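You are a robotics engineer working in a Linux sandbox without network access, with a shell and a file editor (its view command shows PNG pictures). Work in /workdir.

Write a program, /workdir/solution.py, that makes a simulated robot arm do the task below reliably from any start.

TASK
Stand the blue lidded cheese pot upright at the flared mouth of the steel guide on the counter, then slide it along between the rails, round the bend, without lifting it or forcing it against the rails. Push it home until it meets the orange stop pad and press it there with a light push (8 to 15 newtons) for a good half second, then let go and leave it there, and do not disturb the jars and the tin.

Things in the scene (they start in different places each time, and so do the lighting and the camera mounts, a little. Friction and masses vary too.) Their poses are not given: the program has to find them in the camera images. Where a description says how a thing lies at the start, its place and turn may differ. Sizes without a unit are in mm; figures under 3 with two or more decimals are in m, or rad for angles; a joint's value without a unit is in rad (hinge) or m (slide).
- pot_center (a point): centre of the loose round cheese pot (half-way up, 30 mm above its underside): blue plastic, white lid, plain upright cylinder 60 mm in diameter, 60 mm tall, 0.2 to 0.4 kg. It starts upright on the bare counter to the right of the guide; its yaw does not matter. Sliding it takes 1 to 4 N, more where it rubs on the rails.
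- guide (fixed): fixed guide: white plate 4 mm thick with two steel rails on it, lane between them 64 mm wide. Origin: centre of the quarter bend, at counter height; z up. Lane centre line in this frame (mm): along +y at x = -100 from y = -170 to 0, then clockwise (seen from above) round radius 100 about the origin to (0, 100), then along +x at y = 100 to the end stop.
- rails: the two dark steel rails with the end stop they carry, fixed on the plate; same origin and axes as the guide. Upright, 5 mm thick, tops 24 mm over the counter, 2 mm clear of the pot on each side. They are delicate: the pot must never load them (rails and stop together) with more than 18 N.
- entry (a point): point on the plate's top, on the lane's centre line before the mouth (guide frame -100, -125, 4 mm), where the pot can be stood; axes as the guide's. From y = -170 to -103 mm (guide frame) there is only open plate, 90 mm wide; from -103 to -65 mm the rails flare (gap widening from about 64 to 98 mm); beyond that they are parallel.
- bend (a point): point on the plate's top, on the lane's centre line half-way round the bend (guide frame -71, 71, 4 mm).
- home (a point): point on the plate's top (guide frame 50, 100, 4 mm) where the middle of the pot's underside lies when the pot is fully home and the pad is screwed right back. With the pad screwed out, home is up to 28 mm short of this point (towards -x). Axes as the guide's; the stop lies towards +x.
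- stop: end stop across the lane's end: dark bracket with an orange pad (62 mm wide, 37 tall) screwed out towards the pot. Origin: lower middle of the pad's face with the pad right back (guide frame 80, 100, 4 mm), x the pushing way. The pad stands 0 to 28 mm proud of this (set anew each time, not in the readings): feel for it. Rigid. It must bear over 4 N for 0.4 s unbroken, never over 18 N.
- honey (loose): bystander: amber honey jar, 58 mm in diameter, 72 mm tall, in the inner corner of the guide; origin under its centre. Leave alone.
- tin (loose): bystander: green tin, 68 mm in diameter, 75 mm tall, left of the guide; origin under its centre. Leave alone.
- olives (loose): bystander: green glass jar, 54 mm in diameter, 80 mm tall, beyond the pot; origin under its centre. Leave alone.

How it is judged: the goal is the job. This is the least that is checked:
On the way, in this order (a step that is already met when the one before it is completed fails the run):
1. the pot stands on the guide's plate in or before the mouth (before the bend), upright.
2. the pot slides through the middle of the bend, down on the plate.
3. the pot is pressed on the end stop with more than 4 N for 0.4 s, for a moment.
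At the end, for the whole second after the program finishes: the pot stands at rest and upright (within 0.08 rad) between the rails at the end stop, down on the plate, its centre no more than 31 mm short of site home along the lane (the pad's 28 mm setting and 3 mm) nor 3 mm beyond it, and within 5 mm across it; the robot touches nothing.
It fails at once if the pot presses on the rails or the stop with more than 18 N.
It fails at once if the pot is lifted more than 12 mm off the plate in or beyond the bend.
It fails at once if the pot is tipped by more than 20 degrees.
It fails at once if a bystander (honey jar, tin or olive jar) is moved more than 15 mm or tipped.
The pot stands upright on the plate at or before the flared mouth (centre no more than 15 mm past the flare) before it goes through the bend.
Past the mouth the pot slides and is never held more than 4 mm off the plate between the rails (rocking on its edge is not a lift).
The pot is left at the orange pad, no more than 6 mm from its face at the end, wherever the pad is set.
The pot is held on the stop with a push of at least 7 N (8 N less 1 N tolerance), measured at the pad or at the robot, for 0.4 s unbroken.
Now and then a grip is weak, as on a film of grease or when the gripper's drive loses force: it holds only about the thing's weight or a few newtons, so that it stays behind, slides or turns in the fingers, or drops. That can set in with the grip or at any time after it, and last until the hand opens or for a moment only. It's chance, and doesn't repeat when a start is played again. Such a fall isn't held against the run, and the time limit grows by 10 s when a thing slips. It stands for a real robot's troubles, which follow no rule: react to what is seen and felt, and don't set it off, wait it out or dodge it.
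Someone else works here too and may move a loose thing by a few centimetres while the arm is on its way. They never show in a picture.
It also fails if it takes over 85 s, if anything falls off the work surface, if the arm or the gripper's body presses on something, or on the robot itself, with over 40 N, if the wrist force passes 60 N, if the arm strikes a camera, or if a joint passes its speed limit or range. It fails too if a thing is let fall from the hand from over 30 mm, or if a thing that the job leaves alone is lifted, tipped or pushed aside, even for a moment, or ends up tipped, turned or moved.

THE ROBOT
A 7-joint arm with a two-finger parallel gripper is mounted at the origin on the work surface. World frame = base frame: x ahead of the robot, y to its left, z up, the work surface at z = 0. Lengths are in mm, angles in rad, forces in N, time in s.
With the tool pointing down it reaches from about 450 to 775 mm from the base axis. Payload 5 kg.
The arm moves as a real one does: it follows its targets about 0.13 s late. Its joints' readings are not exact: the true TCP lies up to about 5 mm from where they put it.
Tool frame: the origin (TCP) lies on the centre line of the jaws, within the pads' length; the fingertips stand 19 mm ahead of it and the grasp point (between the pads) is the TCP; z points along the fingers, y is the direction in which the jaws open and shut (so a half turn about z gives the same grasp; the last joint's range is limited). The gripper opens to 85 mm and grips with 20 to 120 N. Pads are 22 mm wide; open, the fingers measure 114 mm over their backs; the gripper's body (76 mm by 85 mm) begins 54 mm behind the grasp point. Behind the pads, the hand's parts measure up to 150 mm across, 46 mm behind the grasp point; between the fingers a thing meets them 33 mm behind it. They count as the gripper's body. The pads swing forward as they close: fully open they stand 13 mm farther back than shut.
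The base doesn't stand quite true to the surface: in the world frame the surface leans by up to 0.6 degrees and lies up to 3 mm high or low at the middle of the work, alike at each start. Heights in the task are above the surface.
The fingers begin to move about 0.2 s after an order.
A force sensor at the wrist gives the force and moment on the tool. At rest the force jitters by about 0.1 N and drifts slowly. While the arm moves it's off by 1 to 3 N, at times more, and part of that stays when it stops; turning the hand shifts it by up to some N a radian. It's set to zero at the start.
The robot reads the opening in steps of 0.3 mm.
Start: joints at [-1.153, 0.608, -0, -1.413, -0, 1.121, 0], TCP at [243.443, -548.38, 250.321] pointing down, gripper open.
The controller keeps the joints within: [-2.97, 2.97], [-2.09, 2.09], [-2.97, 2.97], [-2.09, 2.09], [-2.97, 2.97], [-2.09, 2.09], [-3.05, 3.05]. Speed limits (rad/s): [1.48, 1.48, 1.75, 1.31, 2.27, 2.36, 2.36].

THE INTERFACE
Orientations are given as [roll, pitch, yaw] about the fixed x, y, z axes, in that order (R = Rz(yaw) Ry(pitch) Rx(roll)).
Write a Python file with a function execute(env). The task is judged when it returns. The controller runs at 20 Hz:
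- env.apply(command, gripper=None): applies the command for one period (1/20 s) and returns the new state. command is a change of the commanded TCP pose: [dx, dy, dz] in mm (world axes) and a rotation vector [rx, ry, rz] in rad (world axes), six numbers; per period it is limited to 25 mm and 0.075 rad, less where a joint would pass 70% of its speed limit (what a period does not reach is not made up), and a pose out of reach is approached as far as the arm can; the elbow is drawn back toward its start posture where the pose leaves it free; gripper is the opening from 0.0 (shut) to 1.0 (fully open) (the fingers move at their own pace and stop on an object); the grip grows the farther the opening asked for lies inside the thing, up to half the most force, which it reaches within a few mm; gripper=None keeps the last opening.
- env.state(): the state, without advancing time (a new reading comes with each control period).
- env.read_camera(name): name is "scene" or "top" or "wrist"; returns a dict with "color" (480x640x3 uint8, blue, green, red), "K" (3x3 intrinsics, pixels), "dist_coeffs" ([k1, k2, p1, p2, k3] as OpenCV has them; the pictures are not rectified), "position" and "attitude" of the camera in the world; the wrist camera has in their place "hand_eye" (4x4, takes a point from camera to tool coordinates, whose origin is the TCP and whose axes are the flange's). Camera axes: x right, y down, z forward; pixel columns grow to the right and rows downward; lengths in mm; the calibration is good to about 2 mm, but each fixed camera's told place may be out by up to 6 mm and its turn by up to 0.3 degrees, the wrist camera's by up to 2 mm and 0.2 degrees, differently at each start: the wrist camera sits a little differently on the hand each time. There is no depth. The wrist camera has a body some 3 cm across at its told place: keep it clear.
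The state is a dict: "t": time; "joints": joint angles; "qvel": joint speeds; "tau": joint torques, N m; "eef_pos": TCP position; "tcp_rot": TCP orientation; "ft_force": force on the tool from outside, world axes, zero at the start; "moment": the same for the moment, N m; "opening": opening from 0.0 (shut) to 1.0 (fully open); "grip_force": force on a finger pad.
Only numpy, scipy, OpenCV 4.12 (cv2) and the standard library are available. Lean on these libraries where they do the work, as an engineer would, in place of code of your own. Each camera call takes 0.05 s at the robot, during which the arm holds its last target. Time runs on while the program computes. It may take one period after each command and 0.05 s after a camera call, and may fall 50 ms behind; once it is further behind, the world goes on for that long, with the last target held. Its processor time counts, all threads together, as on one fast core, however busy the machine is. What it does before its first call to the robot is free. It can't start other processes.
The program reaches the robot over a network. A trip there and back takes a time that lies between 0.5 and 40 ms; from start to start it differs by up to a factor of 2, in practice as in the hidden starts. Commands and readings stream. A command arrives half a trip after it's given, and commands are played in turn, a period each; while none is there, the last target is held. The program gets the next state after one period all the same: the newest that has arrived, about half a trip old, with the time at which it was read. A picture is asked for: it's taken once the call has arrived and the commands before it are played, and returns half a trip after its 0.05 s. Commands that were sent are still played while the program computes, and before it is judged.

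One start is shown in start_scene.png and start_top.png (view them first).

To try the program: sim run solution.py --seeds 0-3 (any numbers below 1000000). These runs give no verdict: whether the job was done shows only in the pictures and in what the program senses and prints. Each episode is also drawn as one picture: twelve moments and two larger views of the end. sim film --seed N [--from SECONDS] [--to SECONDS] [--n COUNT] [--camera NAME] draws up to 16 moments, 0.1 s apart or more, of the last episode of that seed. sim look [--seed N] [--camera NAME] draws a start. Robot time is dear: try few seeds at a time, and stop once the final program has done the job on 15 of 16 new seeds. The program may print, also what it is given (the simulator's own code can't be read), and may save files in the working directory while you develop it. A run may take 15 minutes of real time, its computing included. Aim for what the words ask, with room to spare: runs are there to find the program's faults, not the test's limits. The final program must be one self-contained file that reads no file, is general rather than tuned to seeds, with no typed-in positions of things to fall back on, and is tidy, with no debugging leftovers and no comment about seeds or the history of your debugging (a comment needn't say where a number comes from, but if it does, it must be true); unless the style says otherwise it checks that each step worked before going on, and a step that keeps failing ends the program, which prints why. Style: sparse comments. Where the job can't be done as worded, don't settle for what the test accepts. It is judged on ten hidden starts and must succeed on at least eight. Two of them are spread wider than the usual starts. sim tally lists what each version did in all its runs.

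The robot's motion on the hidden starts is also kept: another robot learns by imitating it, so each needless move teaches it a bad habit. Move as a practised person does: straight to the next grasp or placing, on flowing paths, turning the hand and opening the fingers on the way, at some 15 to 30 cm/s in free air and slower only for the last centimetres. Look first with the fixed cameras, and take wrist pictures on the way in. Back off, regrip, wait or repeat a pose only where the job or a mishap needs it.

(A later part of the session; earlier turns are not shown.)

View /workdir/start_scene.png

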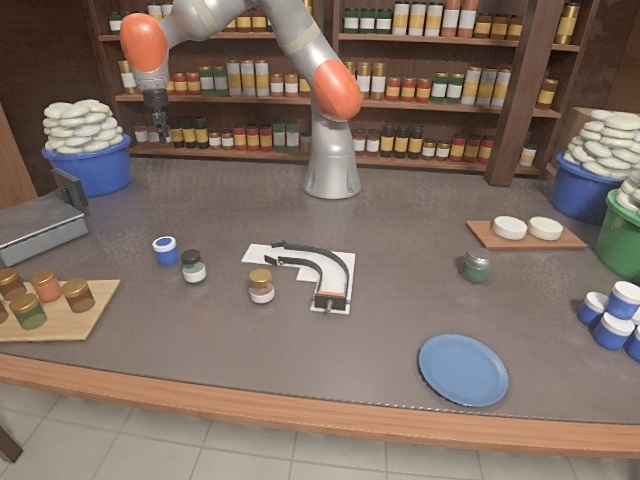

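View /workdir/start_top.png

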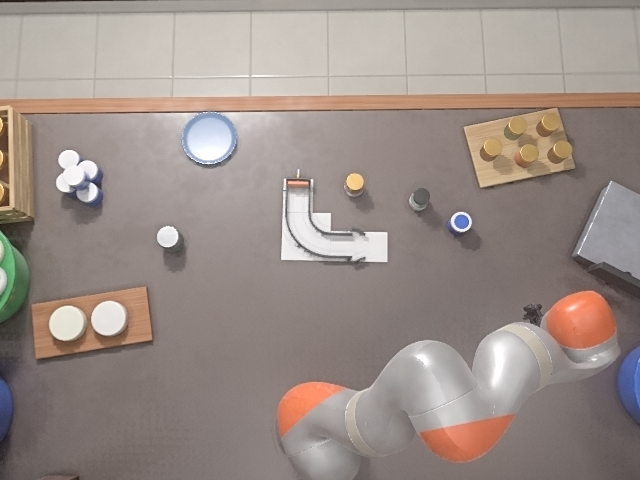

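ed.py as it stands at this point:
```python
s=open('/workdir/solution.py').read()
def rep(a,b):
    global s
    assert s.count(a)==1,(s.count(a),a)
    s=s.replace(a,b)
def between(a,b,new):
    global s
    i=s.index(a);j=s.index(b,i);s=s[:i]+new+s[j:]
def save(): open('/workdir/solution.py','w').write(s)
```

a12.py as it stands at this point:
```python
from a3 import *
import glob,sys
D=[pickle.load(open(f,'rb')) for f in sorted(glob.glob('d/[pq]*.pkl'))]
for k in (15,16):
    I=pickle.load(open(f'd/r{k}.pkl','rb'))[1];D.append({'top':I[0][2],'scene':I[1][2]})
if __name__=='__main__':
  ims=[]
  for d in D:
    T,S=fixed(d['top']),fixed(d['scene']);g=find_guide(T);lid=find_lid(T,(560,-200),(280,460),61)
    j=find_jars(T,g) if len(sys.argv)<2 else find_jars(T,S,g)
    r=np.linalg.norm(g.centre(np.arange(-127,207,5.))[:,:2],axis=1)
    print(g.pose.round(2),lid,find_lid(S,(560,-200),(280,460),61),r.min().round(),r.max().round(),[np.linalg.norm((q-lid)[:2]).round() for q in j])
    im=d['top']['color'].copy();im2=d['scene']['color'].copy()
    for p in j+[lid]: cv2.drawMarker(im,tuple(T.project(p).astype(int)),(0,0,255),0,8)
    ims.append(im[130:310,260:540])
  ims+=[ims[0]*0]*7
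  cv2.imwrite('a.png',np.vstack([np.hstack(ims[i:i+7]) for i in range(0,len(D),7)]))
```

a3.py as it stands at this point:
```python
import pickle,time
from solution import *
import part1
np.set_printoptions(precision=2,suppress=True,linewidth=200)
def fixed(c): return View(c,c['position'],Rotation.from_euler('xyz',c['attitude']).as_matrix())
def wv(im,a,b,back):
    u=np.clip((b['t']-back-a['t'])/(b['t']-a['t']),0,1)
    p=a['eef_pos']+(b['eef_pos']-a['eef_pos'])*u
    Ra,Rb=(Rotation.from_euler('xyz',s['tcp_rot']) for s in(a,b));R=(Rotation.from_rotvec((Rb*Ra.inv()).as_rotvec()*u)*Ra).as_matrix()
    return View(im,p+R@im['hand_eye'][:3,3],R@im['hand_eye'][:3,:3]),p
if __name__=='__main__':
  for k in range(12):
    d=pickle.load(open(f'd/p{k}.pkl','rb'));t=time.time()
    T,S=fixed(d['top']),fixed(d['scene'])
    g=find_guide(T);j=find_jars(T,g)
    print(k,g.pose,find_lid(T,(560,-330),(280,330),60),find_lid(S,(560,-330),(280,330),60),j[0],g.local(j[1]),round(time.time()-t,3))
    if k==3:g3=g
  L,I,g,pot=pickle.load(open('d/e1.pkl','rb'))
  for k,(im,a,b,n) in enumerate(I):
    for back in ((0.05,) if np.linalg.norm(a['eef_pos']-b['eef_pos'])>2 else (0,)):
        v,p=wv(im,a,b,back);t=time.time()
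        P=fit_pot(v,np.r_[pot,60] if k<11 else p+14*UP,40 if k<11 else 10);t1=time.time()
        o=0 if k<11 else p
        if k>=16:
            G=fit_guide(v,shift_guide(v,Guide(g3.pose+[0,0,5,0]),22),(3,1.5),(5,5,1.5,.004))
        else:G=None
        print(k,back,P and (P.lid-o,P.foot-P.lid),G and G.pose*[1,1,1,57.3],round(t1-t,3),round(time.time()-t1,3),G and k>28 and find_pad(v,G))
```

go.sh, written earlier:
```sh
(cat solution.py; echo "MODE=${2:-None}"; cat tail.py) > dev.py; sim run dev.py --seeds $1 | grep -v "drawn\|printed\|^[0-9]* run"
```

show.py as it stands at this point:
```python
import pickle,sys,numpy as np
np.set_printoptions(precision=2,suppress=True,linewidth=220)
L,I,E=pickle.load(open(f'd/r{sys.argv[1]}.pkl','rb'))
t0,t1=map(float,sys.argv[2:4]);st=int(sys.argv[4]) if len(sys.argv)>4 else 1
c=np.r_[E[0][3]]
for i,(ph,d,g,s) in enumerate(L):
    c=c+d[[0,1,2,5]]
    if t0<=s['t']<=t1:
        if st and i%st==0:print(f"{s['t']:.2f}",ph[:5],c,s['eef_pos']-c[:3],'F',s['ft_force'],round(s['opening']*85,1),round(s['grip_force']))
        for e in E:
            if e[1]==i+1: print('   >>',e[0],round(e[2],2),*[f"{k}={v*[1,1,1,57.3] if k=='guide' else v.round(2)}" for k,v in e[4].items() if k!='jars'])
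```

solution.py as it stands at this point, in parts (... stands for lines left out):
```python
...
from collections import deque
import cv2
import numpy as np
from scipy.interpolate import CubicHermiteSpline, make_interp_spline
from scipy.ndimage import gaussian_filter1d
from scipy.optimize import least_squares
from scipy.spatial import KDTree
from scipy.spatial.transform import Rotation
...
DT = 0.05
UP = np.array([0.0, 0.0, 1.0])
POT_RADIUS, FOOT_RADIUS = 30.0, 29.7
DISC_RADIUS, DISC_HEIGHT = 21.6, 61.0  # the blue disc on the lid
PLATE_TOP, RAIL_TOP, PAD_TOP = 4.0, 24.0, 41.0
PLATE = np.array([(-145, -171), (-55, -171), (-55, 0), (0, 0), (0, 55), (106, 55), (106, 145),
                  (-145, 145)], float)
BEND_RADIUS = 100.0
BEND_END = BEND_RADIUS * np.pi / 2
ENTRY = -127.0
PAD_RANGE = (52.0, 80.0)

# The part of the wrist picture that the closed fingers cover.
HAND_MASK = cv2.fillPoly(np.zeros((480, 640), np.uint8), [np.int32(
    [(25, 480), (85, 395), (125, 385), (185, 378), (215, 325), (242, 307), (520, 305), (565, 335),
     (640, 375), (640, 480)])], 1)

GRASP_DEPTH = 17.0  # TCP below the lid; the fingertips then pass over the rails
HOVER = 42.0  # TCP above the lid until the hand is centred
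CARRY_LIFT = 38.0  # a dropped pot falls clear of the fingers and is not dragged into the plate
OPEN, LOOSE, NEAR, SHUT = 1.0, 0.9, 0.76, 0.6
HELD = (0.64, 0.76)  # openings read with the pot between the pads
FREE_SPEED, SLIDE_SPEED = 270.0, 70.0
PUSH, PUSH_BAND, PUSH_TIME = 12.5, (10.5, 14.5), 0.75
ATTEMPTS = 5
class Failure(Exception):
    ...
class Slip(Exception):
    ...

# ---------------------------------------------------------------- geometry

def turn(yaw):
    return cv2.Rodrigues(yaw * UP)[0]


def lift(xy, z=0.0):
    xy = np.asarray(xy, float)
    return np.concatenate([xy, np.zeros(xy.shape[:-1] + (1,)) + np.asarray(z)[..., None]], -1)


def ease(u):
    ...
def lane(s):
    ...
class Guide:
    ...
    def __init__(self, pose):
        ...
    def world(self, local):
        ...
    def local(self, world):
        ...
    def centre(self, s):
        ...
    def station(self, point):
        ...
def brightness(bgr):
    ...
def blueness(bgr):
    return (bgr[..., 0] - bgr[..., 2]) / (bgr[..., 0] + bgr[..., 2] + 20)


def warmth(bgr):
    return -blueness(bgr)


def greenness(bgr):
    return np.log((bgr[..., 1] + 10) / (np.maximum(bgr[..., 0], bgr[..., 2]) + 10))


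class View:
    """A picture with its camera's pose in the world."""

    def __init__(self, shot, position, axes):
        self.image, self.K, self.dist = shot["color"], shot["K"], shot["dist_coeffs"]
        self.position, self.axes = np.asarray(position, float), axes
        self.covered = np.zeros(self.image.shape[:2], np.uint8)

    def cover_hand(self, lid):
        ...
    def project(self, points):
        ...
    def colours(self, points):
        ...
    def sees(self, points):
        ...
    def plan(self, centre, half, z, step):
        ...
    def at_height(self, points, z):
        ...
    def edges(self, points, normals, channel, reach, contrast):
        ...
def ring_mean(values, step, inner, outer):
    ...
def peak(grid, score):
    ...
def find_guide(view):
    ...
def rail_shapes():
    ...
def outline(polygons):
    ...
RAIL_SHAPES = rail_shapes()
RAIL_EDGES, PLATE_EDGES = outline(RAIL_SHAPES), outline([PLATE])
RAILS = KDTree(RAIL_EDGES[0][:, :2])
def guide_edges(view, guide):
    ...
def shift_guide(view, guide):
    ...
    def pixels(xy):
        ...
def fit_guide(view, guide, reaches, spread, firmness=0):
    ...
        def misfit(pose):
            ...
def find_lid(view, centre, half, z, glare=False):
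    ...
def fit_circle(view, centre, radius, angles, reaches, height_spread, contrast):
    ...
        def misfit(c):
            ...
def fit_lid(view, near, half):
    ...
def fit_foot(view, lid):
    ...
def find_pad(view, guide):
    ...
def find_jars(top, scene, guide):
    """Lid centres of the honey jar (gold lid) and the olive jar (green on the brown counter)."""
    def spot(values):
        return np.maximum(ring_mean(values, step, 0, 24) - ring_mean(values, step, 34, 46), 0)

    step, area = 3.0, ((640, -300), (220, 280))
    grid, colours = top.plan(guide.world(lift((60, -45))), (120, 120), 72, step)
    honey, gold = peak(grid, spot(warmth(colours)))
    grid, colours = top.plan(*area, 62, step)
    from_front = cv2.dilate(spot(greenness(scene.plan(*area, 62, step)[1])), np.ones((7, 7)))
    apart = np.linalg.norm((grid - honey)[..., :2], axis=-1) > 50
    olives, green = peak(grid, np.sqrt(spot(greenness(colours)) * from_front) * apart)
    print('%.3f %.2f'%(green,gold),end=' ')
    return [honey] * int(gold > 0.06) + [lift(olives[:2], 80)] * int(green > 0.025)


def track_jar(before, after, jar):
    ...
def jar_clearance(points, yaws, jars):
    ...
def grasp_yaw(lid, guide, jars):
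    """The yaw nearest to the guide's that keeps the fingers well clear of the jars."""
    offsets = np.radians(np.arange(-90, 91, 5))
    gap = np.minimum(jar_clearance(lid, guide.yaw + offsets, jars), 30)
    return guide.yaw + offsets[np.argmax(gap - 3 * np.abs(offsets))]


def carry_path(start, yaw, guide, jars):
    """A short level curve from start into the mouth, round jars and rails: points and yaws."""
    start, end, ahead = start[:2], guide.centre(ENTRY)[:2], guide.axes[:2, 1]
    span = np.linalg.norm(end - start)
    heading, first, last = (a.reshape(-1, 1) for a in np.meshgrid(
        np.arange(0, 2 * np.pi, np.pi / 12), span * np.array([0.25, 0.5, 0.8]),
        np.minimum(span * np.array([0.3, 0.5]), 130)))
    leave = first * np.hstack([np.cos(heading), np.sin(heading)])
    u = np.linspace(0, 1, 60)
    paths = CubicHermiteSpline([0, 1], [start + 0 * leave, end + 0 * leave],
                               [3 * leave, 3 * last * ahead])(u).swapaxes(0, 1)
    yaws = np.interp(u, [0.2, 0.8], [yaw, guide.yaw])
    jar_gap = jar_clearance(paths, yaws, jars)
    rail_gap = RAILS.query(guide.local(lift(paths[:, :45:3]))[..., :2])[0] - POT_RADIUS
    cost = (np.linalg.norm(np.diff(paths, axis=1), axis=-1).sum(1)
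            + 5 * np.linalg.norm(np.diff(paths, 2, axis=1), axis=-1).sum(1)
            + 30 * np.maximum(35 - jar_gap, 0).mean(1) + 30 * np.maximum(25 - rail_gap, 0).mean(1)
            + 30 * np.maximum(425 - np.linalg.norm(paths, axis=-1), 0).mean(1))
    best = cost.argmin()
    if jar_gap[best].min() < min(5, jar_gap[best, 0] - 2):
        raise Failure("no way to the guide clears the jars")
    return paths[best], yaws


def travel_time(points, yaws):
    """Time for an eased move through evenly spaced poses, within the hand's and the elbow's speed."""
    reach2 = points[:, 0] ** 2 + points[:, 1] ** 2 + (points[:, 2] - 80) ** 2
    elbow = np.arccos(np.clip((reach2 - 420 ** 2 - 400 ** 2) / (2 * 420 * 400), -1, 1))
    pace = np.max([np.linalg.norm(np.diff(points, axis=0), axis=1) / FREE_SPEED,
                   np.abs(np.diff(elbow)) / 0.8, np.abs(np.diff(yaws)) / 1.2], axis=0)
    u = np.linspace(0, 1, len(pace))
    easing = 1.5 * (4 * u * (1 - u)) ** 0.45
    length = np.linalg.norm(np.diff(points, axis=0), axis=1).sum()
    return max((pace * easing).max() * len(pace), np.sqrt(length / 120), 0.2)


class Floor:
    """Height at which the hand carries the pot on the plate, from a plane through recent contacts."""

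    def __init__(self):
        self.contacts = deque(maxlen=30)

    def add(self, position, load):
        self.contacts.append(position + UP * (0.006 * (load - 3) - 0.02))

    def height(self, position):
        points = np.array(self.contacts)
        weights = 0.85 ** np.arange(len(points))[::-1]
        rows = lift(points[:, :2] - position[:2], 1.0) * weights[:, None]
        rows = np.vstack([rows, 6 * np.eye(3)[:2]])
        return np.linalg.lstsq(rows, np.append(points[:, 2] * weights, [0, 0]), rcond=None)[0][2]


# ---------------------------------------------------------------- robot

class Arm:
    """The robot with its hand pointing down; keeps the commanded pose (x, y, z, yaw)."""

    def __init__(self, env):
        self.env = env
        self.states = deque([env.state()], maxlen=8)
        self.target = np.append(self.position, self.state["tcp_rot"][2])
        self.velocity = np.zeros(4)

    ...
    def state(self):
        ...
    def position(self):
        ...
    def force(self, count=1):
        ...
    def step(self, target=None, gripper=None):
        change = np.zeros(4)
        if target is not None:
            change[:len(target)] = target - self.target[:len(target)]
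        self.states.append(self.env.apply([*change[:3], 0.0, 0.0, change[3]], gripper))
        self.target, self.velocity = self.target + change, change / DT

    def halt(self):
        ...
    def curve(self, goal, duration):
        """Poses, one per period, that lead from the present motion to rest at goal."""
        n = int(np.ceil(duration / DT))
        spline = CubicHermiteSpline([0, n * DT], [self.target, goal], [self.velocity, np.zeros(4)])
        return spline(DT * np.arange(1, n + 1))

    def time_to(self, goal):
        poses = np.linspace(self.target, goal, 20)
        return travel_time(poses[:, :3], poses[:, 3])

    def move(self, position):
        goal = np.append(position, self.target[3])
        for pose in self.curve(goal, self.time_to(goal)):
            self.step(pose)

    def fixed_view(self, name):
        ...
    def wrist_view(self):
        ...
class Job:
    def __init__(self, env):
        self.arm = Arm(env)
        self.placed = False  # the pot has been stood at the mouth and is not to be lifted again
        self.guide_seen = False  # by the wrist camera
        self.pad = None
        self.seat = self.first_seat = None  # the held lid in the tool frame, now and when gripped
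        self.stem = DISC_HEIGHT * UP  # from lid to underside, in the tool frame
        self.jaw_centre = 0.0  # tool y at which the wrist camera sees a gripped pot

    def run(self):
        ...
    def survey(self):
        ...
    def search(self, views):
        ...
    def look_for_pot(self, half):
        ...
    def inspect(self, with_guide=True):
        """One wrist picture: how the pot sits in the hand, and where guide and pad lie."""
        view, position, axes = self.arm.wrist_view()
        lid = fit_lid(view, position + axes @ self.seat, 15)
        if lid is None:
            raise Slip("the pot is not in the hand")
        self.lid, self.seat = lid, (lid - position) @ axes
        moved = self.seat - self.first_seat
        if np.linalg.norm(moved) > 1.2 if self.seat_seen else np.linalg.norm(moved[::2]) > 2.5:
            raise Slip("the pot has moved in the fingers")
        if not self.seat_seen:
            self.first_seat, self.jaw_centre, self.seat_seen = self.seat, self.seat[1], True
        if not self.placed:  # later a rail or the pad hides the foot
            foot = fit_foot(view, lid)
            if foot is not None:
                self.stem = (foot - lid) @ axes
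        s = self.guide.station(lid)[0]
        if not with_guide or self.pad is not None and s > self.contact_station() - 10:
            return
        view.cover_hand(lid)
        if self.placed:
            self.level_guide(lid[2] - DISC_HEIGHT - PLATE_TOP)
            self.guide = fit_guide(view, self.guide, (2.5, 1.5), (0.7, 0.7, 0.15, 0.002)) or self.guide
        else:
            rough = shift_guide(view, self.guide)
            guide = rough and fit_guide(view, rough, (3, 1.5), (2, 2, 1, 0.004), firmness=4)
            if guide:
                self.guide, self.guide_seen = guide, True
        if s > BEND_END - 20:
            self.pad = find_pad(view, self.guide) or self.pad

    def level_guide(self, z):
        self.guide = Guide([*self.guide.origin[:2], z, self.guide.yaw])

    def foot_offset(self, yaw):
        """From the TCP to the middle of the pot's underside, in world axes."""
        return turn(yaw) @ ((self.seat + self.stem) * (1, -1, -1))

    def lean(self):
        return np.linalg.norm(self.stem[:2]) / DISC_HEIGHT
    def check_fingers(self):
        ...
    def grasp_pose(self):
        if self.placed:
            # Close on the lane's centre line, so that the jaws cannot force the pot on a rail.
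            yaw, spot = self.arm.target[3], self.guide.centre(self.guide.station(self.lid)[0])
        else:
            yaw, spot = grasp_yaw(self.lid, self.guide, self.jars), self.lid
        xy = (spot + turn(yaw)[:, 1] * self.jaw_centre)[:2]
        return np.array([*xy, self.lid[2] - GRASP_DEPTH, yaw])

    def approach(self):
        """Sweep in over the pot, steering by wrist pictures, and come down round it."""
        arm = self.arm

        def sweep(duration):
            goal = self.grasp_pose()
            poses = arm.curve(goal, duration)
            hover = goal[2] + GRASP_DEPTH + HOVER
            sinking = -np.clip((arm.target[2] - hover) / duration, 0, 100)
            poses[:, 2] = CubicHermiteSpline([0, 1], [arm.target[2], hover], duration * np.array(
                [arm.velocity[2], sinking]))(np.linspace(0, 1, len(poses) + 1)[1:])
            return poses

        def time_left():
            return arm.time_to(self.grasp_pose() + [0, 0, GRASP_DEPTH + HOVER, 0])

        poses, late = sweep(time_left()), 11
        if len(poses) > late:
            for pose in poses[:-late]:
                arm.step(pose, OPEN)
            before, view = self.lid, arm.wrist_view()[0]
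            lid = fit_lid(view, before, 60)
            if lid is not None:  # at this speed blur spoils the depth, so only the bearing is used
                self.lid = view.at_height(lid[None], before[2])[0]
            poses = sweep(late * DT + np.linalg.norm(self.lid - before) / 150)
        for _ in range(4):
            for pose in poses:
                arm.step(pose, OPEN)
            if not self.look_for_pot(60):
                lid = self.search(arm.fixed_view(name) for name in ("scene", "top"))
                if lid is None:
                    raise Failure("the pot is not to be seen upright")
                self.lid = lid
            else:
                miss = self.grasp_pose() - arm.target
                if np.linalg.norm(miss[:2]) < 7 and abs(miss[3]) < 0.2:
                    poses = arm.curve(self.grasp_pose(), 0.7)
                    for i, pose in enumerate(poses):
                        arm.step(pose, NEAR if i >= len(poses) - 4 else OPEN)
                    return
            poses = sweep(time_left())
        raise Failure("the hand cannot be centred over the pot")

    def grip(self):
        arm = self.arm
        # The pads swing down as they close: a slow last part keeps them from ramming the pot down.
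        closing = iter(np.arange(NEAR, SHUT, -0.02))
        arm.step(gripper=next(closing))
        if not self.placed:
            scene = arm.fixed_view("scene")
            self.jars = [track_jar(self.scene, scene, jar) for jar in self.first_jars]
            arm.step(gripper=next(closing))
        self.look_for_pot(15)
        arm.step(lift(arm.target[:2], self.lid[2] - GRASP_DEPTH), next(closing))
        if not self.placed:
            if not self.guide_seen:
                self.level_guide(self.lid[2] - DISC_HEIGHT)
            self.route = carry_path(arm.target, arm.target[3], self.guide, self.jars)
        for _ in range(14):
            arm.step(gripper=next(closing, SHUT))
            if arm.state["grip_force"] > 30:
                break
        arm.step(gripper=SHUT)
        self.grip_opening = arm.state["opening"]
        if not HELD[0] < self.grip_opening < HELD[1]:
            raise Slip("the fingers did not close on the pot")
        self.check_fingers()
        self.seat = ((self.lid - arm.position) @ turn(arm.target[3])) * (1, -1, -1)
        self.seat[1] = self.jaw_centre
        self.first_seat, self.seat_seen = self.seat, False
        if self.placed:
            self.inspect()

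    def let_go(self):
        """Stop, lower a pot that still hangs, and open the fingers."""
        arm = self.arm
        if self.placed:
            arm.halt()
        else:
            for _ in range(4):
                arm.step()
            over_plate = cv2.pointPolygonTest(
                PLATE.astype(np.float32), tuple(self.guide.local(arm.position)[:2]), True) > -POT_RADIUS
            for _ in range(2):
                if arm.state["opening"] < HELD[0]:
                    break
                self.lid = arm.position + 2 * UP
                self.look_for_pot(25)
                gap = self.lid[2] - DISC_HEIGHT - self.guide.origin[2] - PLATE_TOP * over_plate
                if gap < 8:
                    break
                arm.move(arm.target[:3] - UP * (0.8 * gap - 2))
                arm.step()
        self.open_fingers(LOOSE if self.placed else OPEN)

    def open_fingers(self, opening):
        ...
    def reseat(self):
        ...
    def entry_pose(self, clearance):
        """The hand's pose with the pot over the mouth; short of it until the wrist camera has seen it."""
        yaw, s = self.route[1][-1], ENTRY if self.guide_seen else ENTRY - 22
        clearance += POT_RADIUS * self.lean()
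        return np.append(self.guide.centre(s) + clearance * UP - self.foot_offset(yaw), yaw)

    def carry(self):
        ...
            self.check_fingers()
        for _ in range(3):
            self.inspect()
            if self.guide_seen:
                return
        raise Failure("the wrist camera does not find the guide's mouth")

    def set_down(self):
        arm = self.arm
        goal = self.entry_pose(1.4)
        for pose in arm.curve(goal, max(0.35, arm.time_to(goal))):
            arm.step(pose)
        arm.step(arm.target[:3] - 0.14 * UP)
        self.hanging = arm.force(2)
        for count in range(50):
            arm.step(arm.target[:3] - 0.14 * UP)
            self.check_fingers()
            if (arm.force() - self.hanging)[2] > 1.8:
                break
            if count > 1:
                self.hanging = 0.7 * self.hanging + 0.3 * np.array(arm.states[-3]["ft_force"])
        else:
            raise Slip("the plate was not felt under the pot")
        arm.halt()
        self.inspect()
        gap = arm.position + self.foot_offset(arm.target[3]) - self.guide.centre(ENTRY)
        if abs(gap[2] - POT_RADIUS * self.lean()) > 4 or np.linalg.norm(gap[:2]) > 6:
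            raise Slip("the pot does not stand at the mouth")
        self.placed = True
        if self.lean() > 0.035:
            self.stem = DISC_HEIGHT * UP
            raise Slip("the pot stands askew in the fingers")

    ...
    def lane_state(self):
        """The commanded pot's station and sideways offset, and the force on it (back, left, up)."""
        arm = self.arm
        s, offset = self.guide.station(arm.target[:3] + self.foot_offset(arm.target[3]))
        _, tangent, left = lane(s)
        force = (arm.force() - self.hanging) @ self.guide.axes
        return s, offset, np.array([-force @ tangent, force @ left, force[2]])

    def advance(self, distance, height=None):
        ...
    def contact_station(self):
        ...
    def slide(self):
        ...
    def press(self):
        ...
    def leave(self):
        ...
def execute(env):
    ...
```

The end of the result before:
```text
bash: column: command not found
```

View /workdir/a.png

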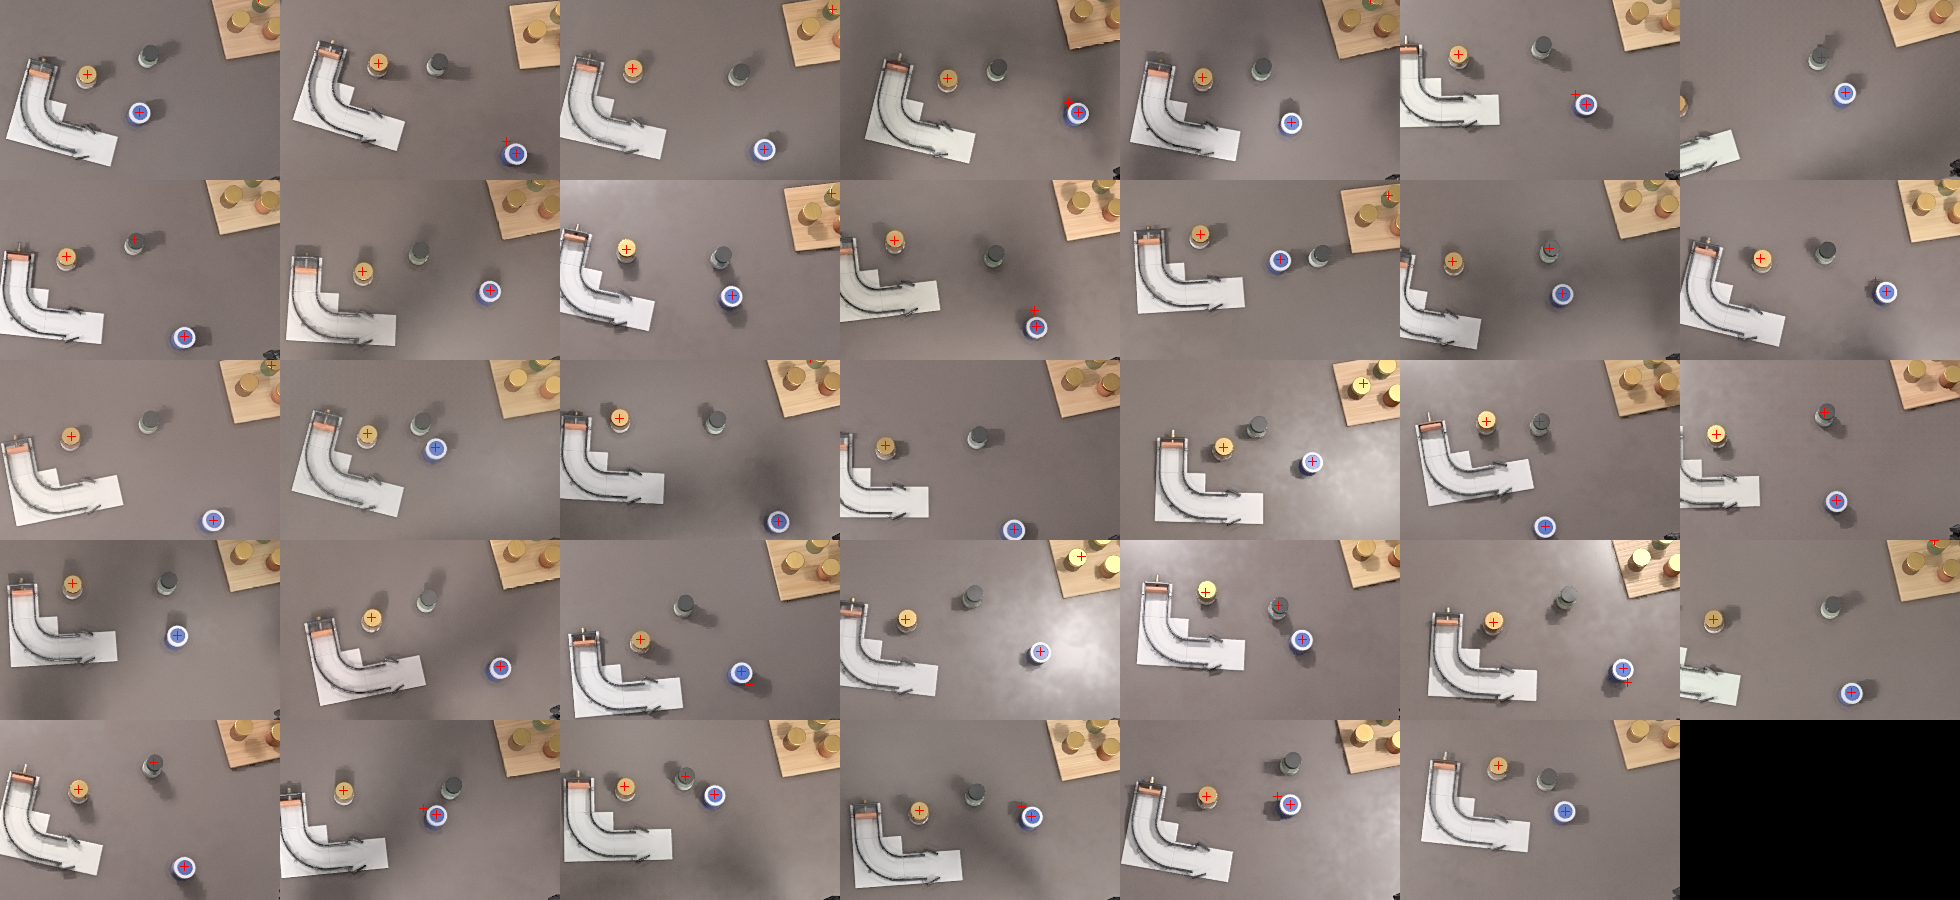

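```bash
cd /workdir; python3 - <<'E'
from ed import *
between('def greenness','class View:','''def greenness(bgr):
    """How much greener than the counter, for colours that are not much lighter than it."""
    tint = np.log((bgr[..., 1] + 10) / (np.maximum(bgr[..., 0], bgr[..., 2]) + 10))
    return np.maximum(tint - np.median(tint), 0) * (bgr[..., 2] < 1.15 * np.median(bgr[..., 2]))


''')
rep('green > 0.025','green > 0.012')
save()
E
python3 a12.py x | sed 's/np.float64//g' | awk '{printf "%s %s | ",$1,$2}'
```

View /workdir/a.png

```text
0.082 0.21 | 0.073 0.21 | 0.063 0.20 | 0.066 0.22 | 0.094 0.22 | 0.072 0.20 | 0.063 0.21 | 0.063 0.21 | 0.072 0.18 | 0.094 0.19 | 0.044 0.21 | 0.083 0.21 | 0.085 0.21 | 0.063 0.21 | 0.074 0.19 | 0.085 0.19 | 0.055 0.22 | 0.078 0.22 | 0.045 0.19 | 0.089 0.17 | 0.083 0.17 | 0.084 0.20 | 0.064 0.20 | 0.078 0.20 | 0.080 0.19 | 0.084 0.13 | 0.074 0.20 | 0.073 0.21 | 0.067 0.21 | 0.073 0.20 | 0.072 0.21 | 0.068 0.21 | 0.071 0.21 | 0.095 0.19 |
```

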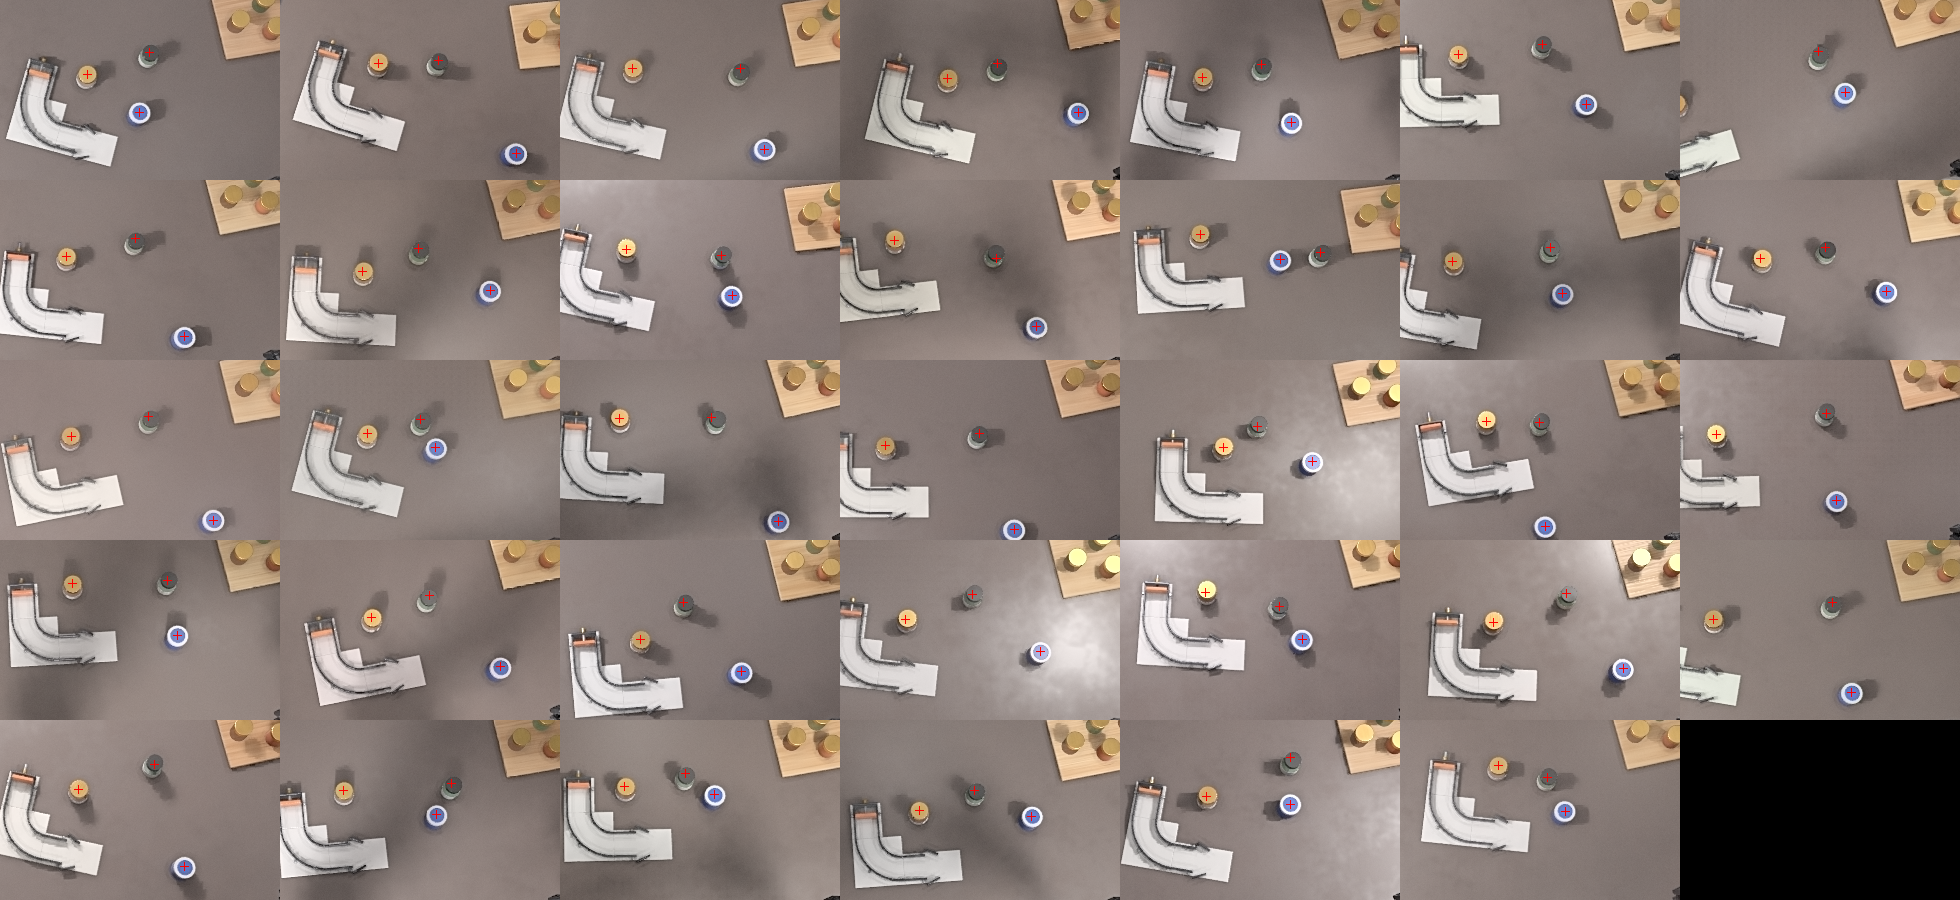

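```bash
cd /workdir; python3 - <<'E'
from ed import *
import ed
rep("    print('%.3f %.2f'%(green,gold),end=' ')\n","")
rep('top.plan(*area, 62, step)\n    from','top.plan(*area, 76, step)\n    from')
rep('green > 0.012','green > 0.02')
rep('def lift(xy','''def hand_axes(pose):
    """Tool axes of a pose (x, y, z, yaw, tilt): pointing down, then tilted about the jaws' axis."""
    return Rotation.from_euler("xyz", (np.pi, pose[4], pose[3])).as_matrix()


def wrist_reach(points, yaws, tilts):
    """Distance from the arm's shoulder to its wrist."""
    up_the_hand = lift(np.stack([np.cos(yaws), np.sin(yaws)], -1)) * np.sin(tilts)[..., None] + UP * np.cos(
        tilts)[..., None]
    return np.linalg.norm(points + HAND_LENGTH * up_the_hand - SHOULDER_HEIGHT * UP, axis=-1)


def lift(xy''')
rep('# The part of the wrist','''SHOULDER_HEIGHT, UPPER_ARM, FOREARM, HAND_LENGTH = 360.0, 420.0, 400.0, 280.0
LEAST_REACH = 435.0  # shoulder to wrist; the elbow's limit lies at 411

# The part of the wrist''')
rep('''def carry_path(start, yaw, guide, jars):
    """A short level curve from start into the mouth, round jars and rails: points and yaws."""
    start, end, ahead = start[:2], guide.centre(ENTRY)[:2], guide.axes[:2, 1]
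''','''def grasp_tilt(lid, yaw, guide):
    """The least tilt that keeps the elbow off its limit, at the pot and all along the lane."""
    tilts = np.radians(np.arange(0, 15.1, 0.5))
    points = np.vstack([lid - GRASP_DEPTH * UP, guide.centre(np.arange(-170, 100, 10)) + 44 * UP])
    yaws = np.append(yaw, np.full(len(points) - 1, guide.yaw))
    fits = wrist_reach(points, yaws, tilts[:, None]).min(1) > LEAST_REACH
    return tilts[fits.argmax() if fits.any() else -1]


def carry_path(pose, guide, jars):
    """Poses on a short level curve from this one into the mouth, round the jars and the rails."""
    start, end, ahead = pose[:2], guide.centre(ENTRY)[:2], guide.axes[:2, 1]
''')
rep('[yaw, guide.yaw])\n    jar_gap','[pose[3], guide.yaw])\n    reach = wrist_reach(lift(paths, pose[2]), yaws, pose[4])\n    jar_gap')
rep('np.maximum(425 - np.linalg.norm(paths, axis=-1), 0)','np.maximum(LEAST_REACH - reach, 0)')
rep('min(5, jar_gap[best, 0] - 2)','min(3, jar_gap[best, 0] - 3)')
rep('return paths[best], yaws','return np.column_stack([lift(paths[best], pose[2]), yaws, np.full(len(u), pose[4])])')
between('def travel_time','    pace =','''def travel_time(poses):
    """Time for an eased move through evenly spaced poses, within the hand's and the elbow's speed."""
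    points, yaws = poses[:, :3], poses[:, 3]
    reach = wrist_reach(points, yaws, poses[:, 4])
    elbow = np.arccos(np.clip((reach ** 2 - UPPER_ARM ** 2 - FOREARM ** 2) / (2 * UPPER_ARM * FOREARM), -1, 1))
''')
rep('''"""The robot with its hand pointing down; keeps the commanded pose (x, y, z, yaw)."""''','''"""The robot, with its commanded pose (x, y, z, yaw, tilt) kept in target."""''')
rep('''np.append(self.position, self.state["tcp_rot"][2])
        self.velocity = np.zeros(4)''','''np.array([*self.position, self.state["tcp_rot"][2], self.state["tcp_rot"][1]])
        self.velocity = np.zeros(5)''')
between('        change = np.zeros(4)','    def curve','''        """Command a pose, or only a position, for one period."""
        pose = self.target.copy()
        if target is not None:
            pose[:len(target)] = target
        change = pose - self.target
        rotation = Rotation.from_matrix(hand_axes(pose) @ hand_axes(self.target).T).as_rotvec()
        self.states.append(self.env.apply([*change[:3], *rotation], gripper))
        self.target, self.velocity = pose, change / DT

    def halt(self):
        """Take the target back to where the hand is."""
        self.step(self.position)
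        self.velocity = np.zeros(5)

''')
rep('[self.velocity, np.zeros(4)]','[self.velocity, np.zeros(5)]')
rep('''        poses = np.linspace(self.target, goal, 20)
        return travel_time(poses[:, :3], poses[:, 3])''','''        return travel_time(np.linspace(self.target, goal, 20))''')
rep('goal = np.append(position, self.target[3])','goal = np.append(position, self.target[3:])')
rep('''        self.stem = DISC_HEIGHT * UP  # from lid to underside, in the tool frame
''','''        self.stem = -DISC_HEIGHT * UP  # from lid to underside, in the guide's axes
''')
rep('self.stem = (foot - lid) @ axes','self.stem = (foot - lid) @ turn(self.arm.target[3])')
rep('in the guide\'s axes\n','in level axes that turn with the hand\n')
between('    def foot_offset','    def lean','''    def foot_offset(self, pose):
        """From the TCP to the middle of the pot's underside, in world axes."""
        return hand_axes(pose) @ self.seat + turn(pose[3]) @ self.stem

''')
ed.s=ed.s.replace('self.foot_offset(arm.target[3])','self.foot_offset(arm.target)')
rep('            self.stem = DISC_HEIGHT * UP\n','            self.stem = -DISC_HEIGHT * UP\n')
between('            yaw, spot = self.arm.target[3]','    def approach','''            spot, (yaw, tilt) = self.guide.centre(self.guide.station(self.lid)[0]), self.arm.target[3:]
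        else:
            spot, yaw = self.lid, grasp_yaw(self.lid, self.guide, self.jars)
            tilt = grasp_tilt(self.lid, yaw, self.guide)
        xy = (spot + turn(yaw)[:, 1] * self.jaw_centre)[:2]
        return np.array([*xy, self.lid[2] - GRASP_DEPTH, yaw, tilt])

''')
rep('GRASP_DEPTH + HOVER, 0])','GRASP_DEPTH + HOVER, 0, 0])')
rep('carry_path(arm.target, arm.target[3], self.guide, self.jars)','carry_path(arm.target, self.guide, self.jars)')
rep('''            arm.step(gripper=next(closing, SHUT))
''','''            if arm.state["grip_force"] < 0.5:
                self.empty = arm.force(2)
            arm.step(gripper=next(closing, SHUT))
''')
rep('''        closing = iter(np.arange(NEAR, SHUT, -0.02))
''','''        closing = iter(np.arange(NEAR, SHUT, -0.02))
        self.empty = arm.force()
''')
rep('((self.lid - arm.position) @ turn(arm.target[3])) * (1, -1, -1)','(self.lid - arm.position) @ hand_axes(arm.target)')
rep('''            for _ in range(4):
                arm.step()
''','''            stop = lift(arm.target[:2], max(arm.target[2], arm.position[2] + 1))
            for _ in range(4):
                arm.step(stop)
''')
between('        yaw, s = self.route[1][-1]','    def set_down','''        pose, s = self.route[-1], ENTRY if self.guide_seen else ENTRY - 22
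        clearance += POT_RADIUS * self.lean()
        return np.append(self.guide.centre(s) + clearance * UP - self.foot_offset(pose), pose[3:])

    def convey(self, poses):
        """Follow poses with the pot aloft, and look at it whenever its weight seems to be gone."""
        arm, quiet = self.arm, 1
        for pose in poses:
            arm.step(pose)
            self.check_fingers()
            weight = (self.empty - arm.force(2))[2]
            self.weights.append(weight)
            quiet += 1
            if quiet > 2 and weight < 0.45 * max(np.median(self.weights), 2):
                self.inspect(with_guide=False)
                quiet = 0

    def carry(self):
        """Take the pot in a low arc to just above the plate at the mouth."""
        arm, self.weights = self.arm, []
        distance = np.append(0, np.cumsum(np.linalg.norm(np.diff(self.route[:, :2], axis=0), axis=1) + 1e-6))
        route = make_interp_spline(distance / distance[-1], self.route)
        duration = max(travel_time(route(np.linspace(0, 1, 40))), 0.6)
        times = np.arange(DT, duration + 0.2, DT)
        poses = route(ease((times - 0.15) / duration))
        poses[:, 2] += CARRY_LIFT * ease(times / 0.5)
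        aloft, risen = 5, 10
        final = max(np.argmax(np.linalg.norm((poses - poses[-1])[:, :2], axis=1) < 70) + 1, risen)

        for pose in poses[:aloft]:
            arm.step(pose)
        self.convey(poses[aloft:risen])
        if final > risen + 4:
            self.inspect(with_guide=False)
        self.convey(poses[risen:final])
        self.inspect()
        rest = np.vstack([poses[final:]] + [poses[-1]] * (final + 12 - len(poses)))
        blend = ease(np.arange(1, len(rest) + 1) / len(rest))[:, None]
        self.convey(rest + blend * (self.entry_pose(7) - poses[-1]))
        for _ in range(3):
            self.inspect()
            if self.guide_seen:
                return
        raise Failure("the wrist camera does not find the guide's mouth")

''')
rep('''        for pose in arm.curve(goal, max(0.35, arm.time_to(goal))):
            arm.step(pose)
''','''        self.convey(arm.curve(goal, max(0.35, arm.time_to(goal))))
''')
save()
E
sed -i 's/c=np.r_\[E\[0\]\[3\]\]/c=np.r_[E[0][3]][:4]/' show.py
python3 - <<'E'
import pickle,glob
from a3 import *
# planning check on the recorded starts
import a12
for i,d in enumerate(a12.D):
    T,S=fixed(d['top']),fixed(d['scene']);g=find_guide(T);lid=find_lid(T,(560,-200),(280,460),61);j=find_jars(T,S,g)
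    y=grasp_yaw(lid,g,j);t=grasp_tilt(lid,y,g);r=carry_path(np.r_[lid-17*UP,y,t],g,j)
    print(i,round(np.degrees(y-g.yaw)),np.degrees(t).round(1),jar_clearance(r[:,:2],r[:,3],j).min().round(),(np.linalg.norm(np.diff(r[:,:2],axis=0),axis=1).sum()/np.linalg.norm(r[0,:2]-r[-1,:2])).round(2),end=' | ')
E
sh go.sh 9 "('carry',14,1.5)"; sh go.sh 12 "('carry',22,1.5)"; ls -t --full-time d/q*.pkl | tac | awk '{print NR,$NF}' | head -30 > /tmp/order; sed -n 12p <(ls d/q*.pkl); cat /tmp/order | tr '\n' ' '
```

```text
0 0 0.5 95.0 1.05 | 1 0 0.0 127.0 1.0 | 2 0 0.0 145.0 1.0 | 3 0 3.0 127.0 1.01 | 4 0 0.0 114.0 1.01 | 5 0 0.0 110.0 1.0 | 6 0 2.0 75.0 1.0 | 7 0 3.5 145.0 1.0 | 8 0 0.0 105.0 1.01 | 9 0 0.0 57.0 1.01 | 10 0 0.0 72.0 1.01 | 11 -35 0.0 33.0 1.02 | 12 0 4.0 75.0 1.01 | 13 0 4.0 100.0 1.01 | 14 0 0.0 121.0 1.01 | 15 15 0.0 30.0 1.07 | 16 0 0.0 147.0 1.0 | 17 0 0.0 109.0 1.0 | 18 0 0.5 97.0 1.02 | 19 0 0.0 89.0 1.08 | 20 0 0.0 114.0 1.0 | 21 0 0.0 98.0 1.0 | 22 0 2.0 123.0 1.0 | 23 0 9.5 106.0 1.0 | 24 0 0.0 109.0 1.01 | 25 0 0.0 46.0 1.0 | 26 0 0.0 125.0 1.0 | 27 0 4.5 132.0 1.0 | 28 0 0.0 125.0 1.0 | 29 0 0.0 39.0 1.01 | 30 10 0.0 32.0 1.02 | 31 0 3.0 81.0 1.01 | 32 0 2.0 70.0 1.04 | 33 0 0.0 41.0 1.02 | seed 9: ran (22.04 s)
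  peaks (forces smoothed over 0.04 s; joint_speed as a share of its limit): {'wrist_N': 22.61, 'joint_speed': 0.46}; upsets: ['pot was moved 22 mm at 2.2 s']
    log 17
    weak at 5.425
    Gripping again: the pot has moved in the fingers.
    Gripping again: the pot stands askew in the fingers.
    The pot is home.
seed 12: ran (22.88 s, 0.06 s of it while the program computed)
  peaks (forces smoothed over 0.04 s; joint_speed as a share of its limit): {'wrist_N': 35.29, 'joint_speed': 0.61}
    log 18
    weak at 5.3333
    Gripping again: the pot is not in the hand.
    Gripping again: the pot stands askew in the fingers.
    The pot is home.
d/q2091042.pkl
1 d/q2091294.pkl 2 d/q2088138.pkl 3 d/q2101469.pkl 4 d/q2066032.pkl 5 d/q2054659.pkl 6 d/q2080922.pkl 7 d/q2071956.pkl 8 d/q2100698.pkl 9 d/q2094812.pkl 10 d/q2070376.pkl 11 d/q2072041.pkl 12 d/q2109507.pkl 13 d/q2100559.pkl 14 d/q2084785.pkl 15 d/q2091042.pkl 16 d/q2077638.pkl 17 d/q2060074.pkl 18 d/q2096603.pkl 19 d/q2096937.pkl 20 d/q2050831.pkl
```

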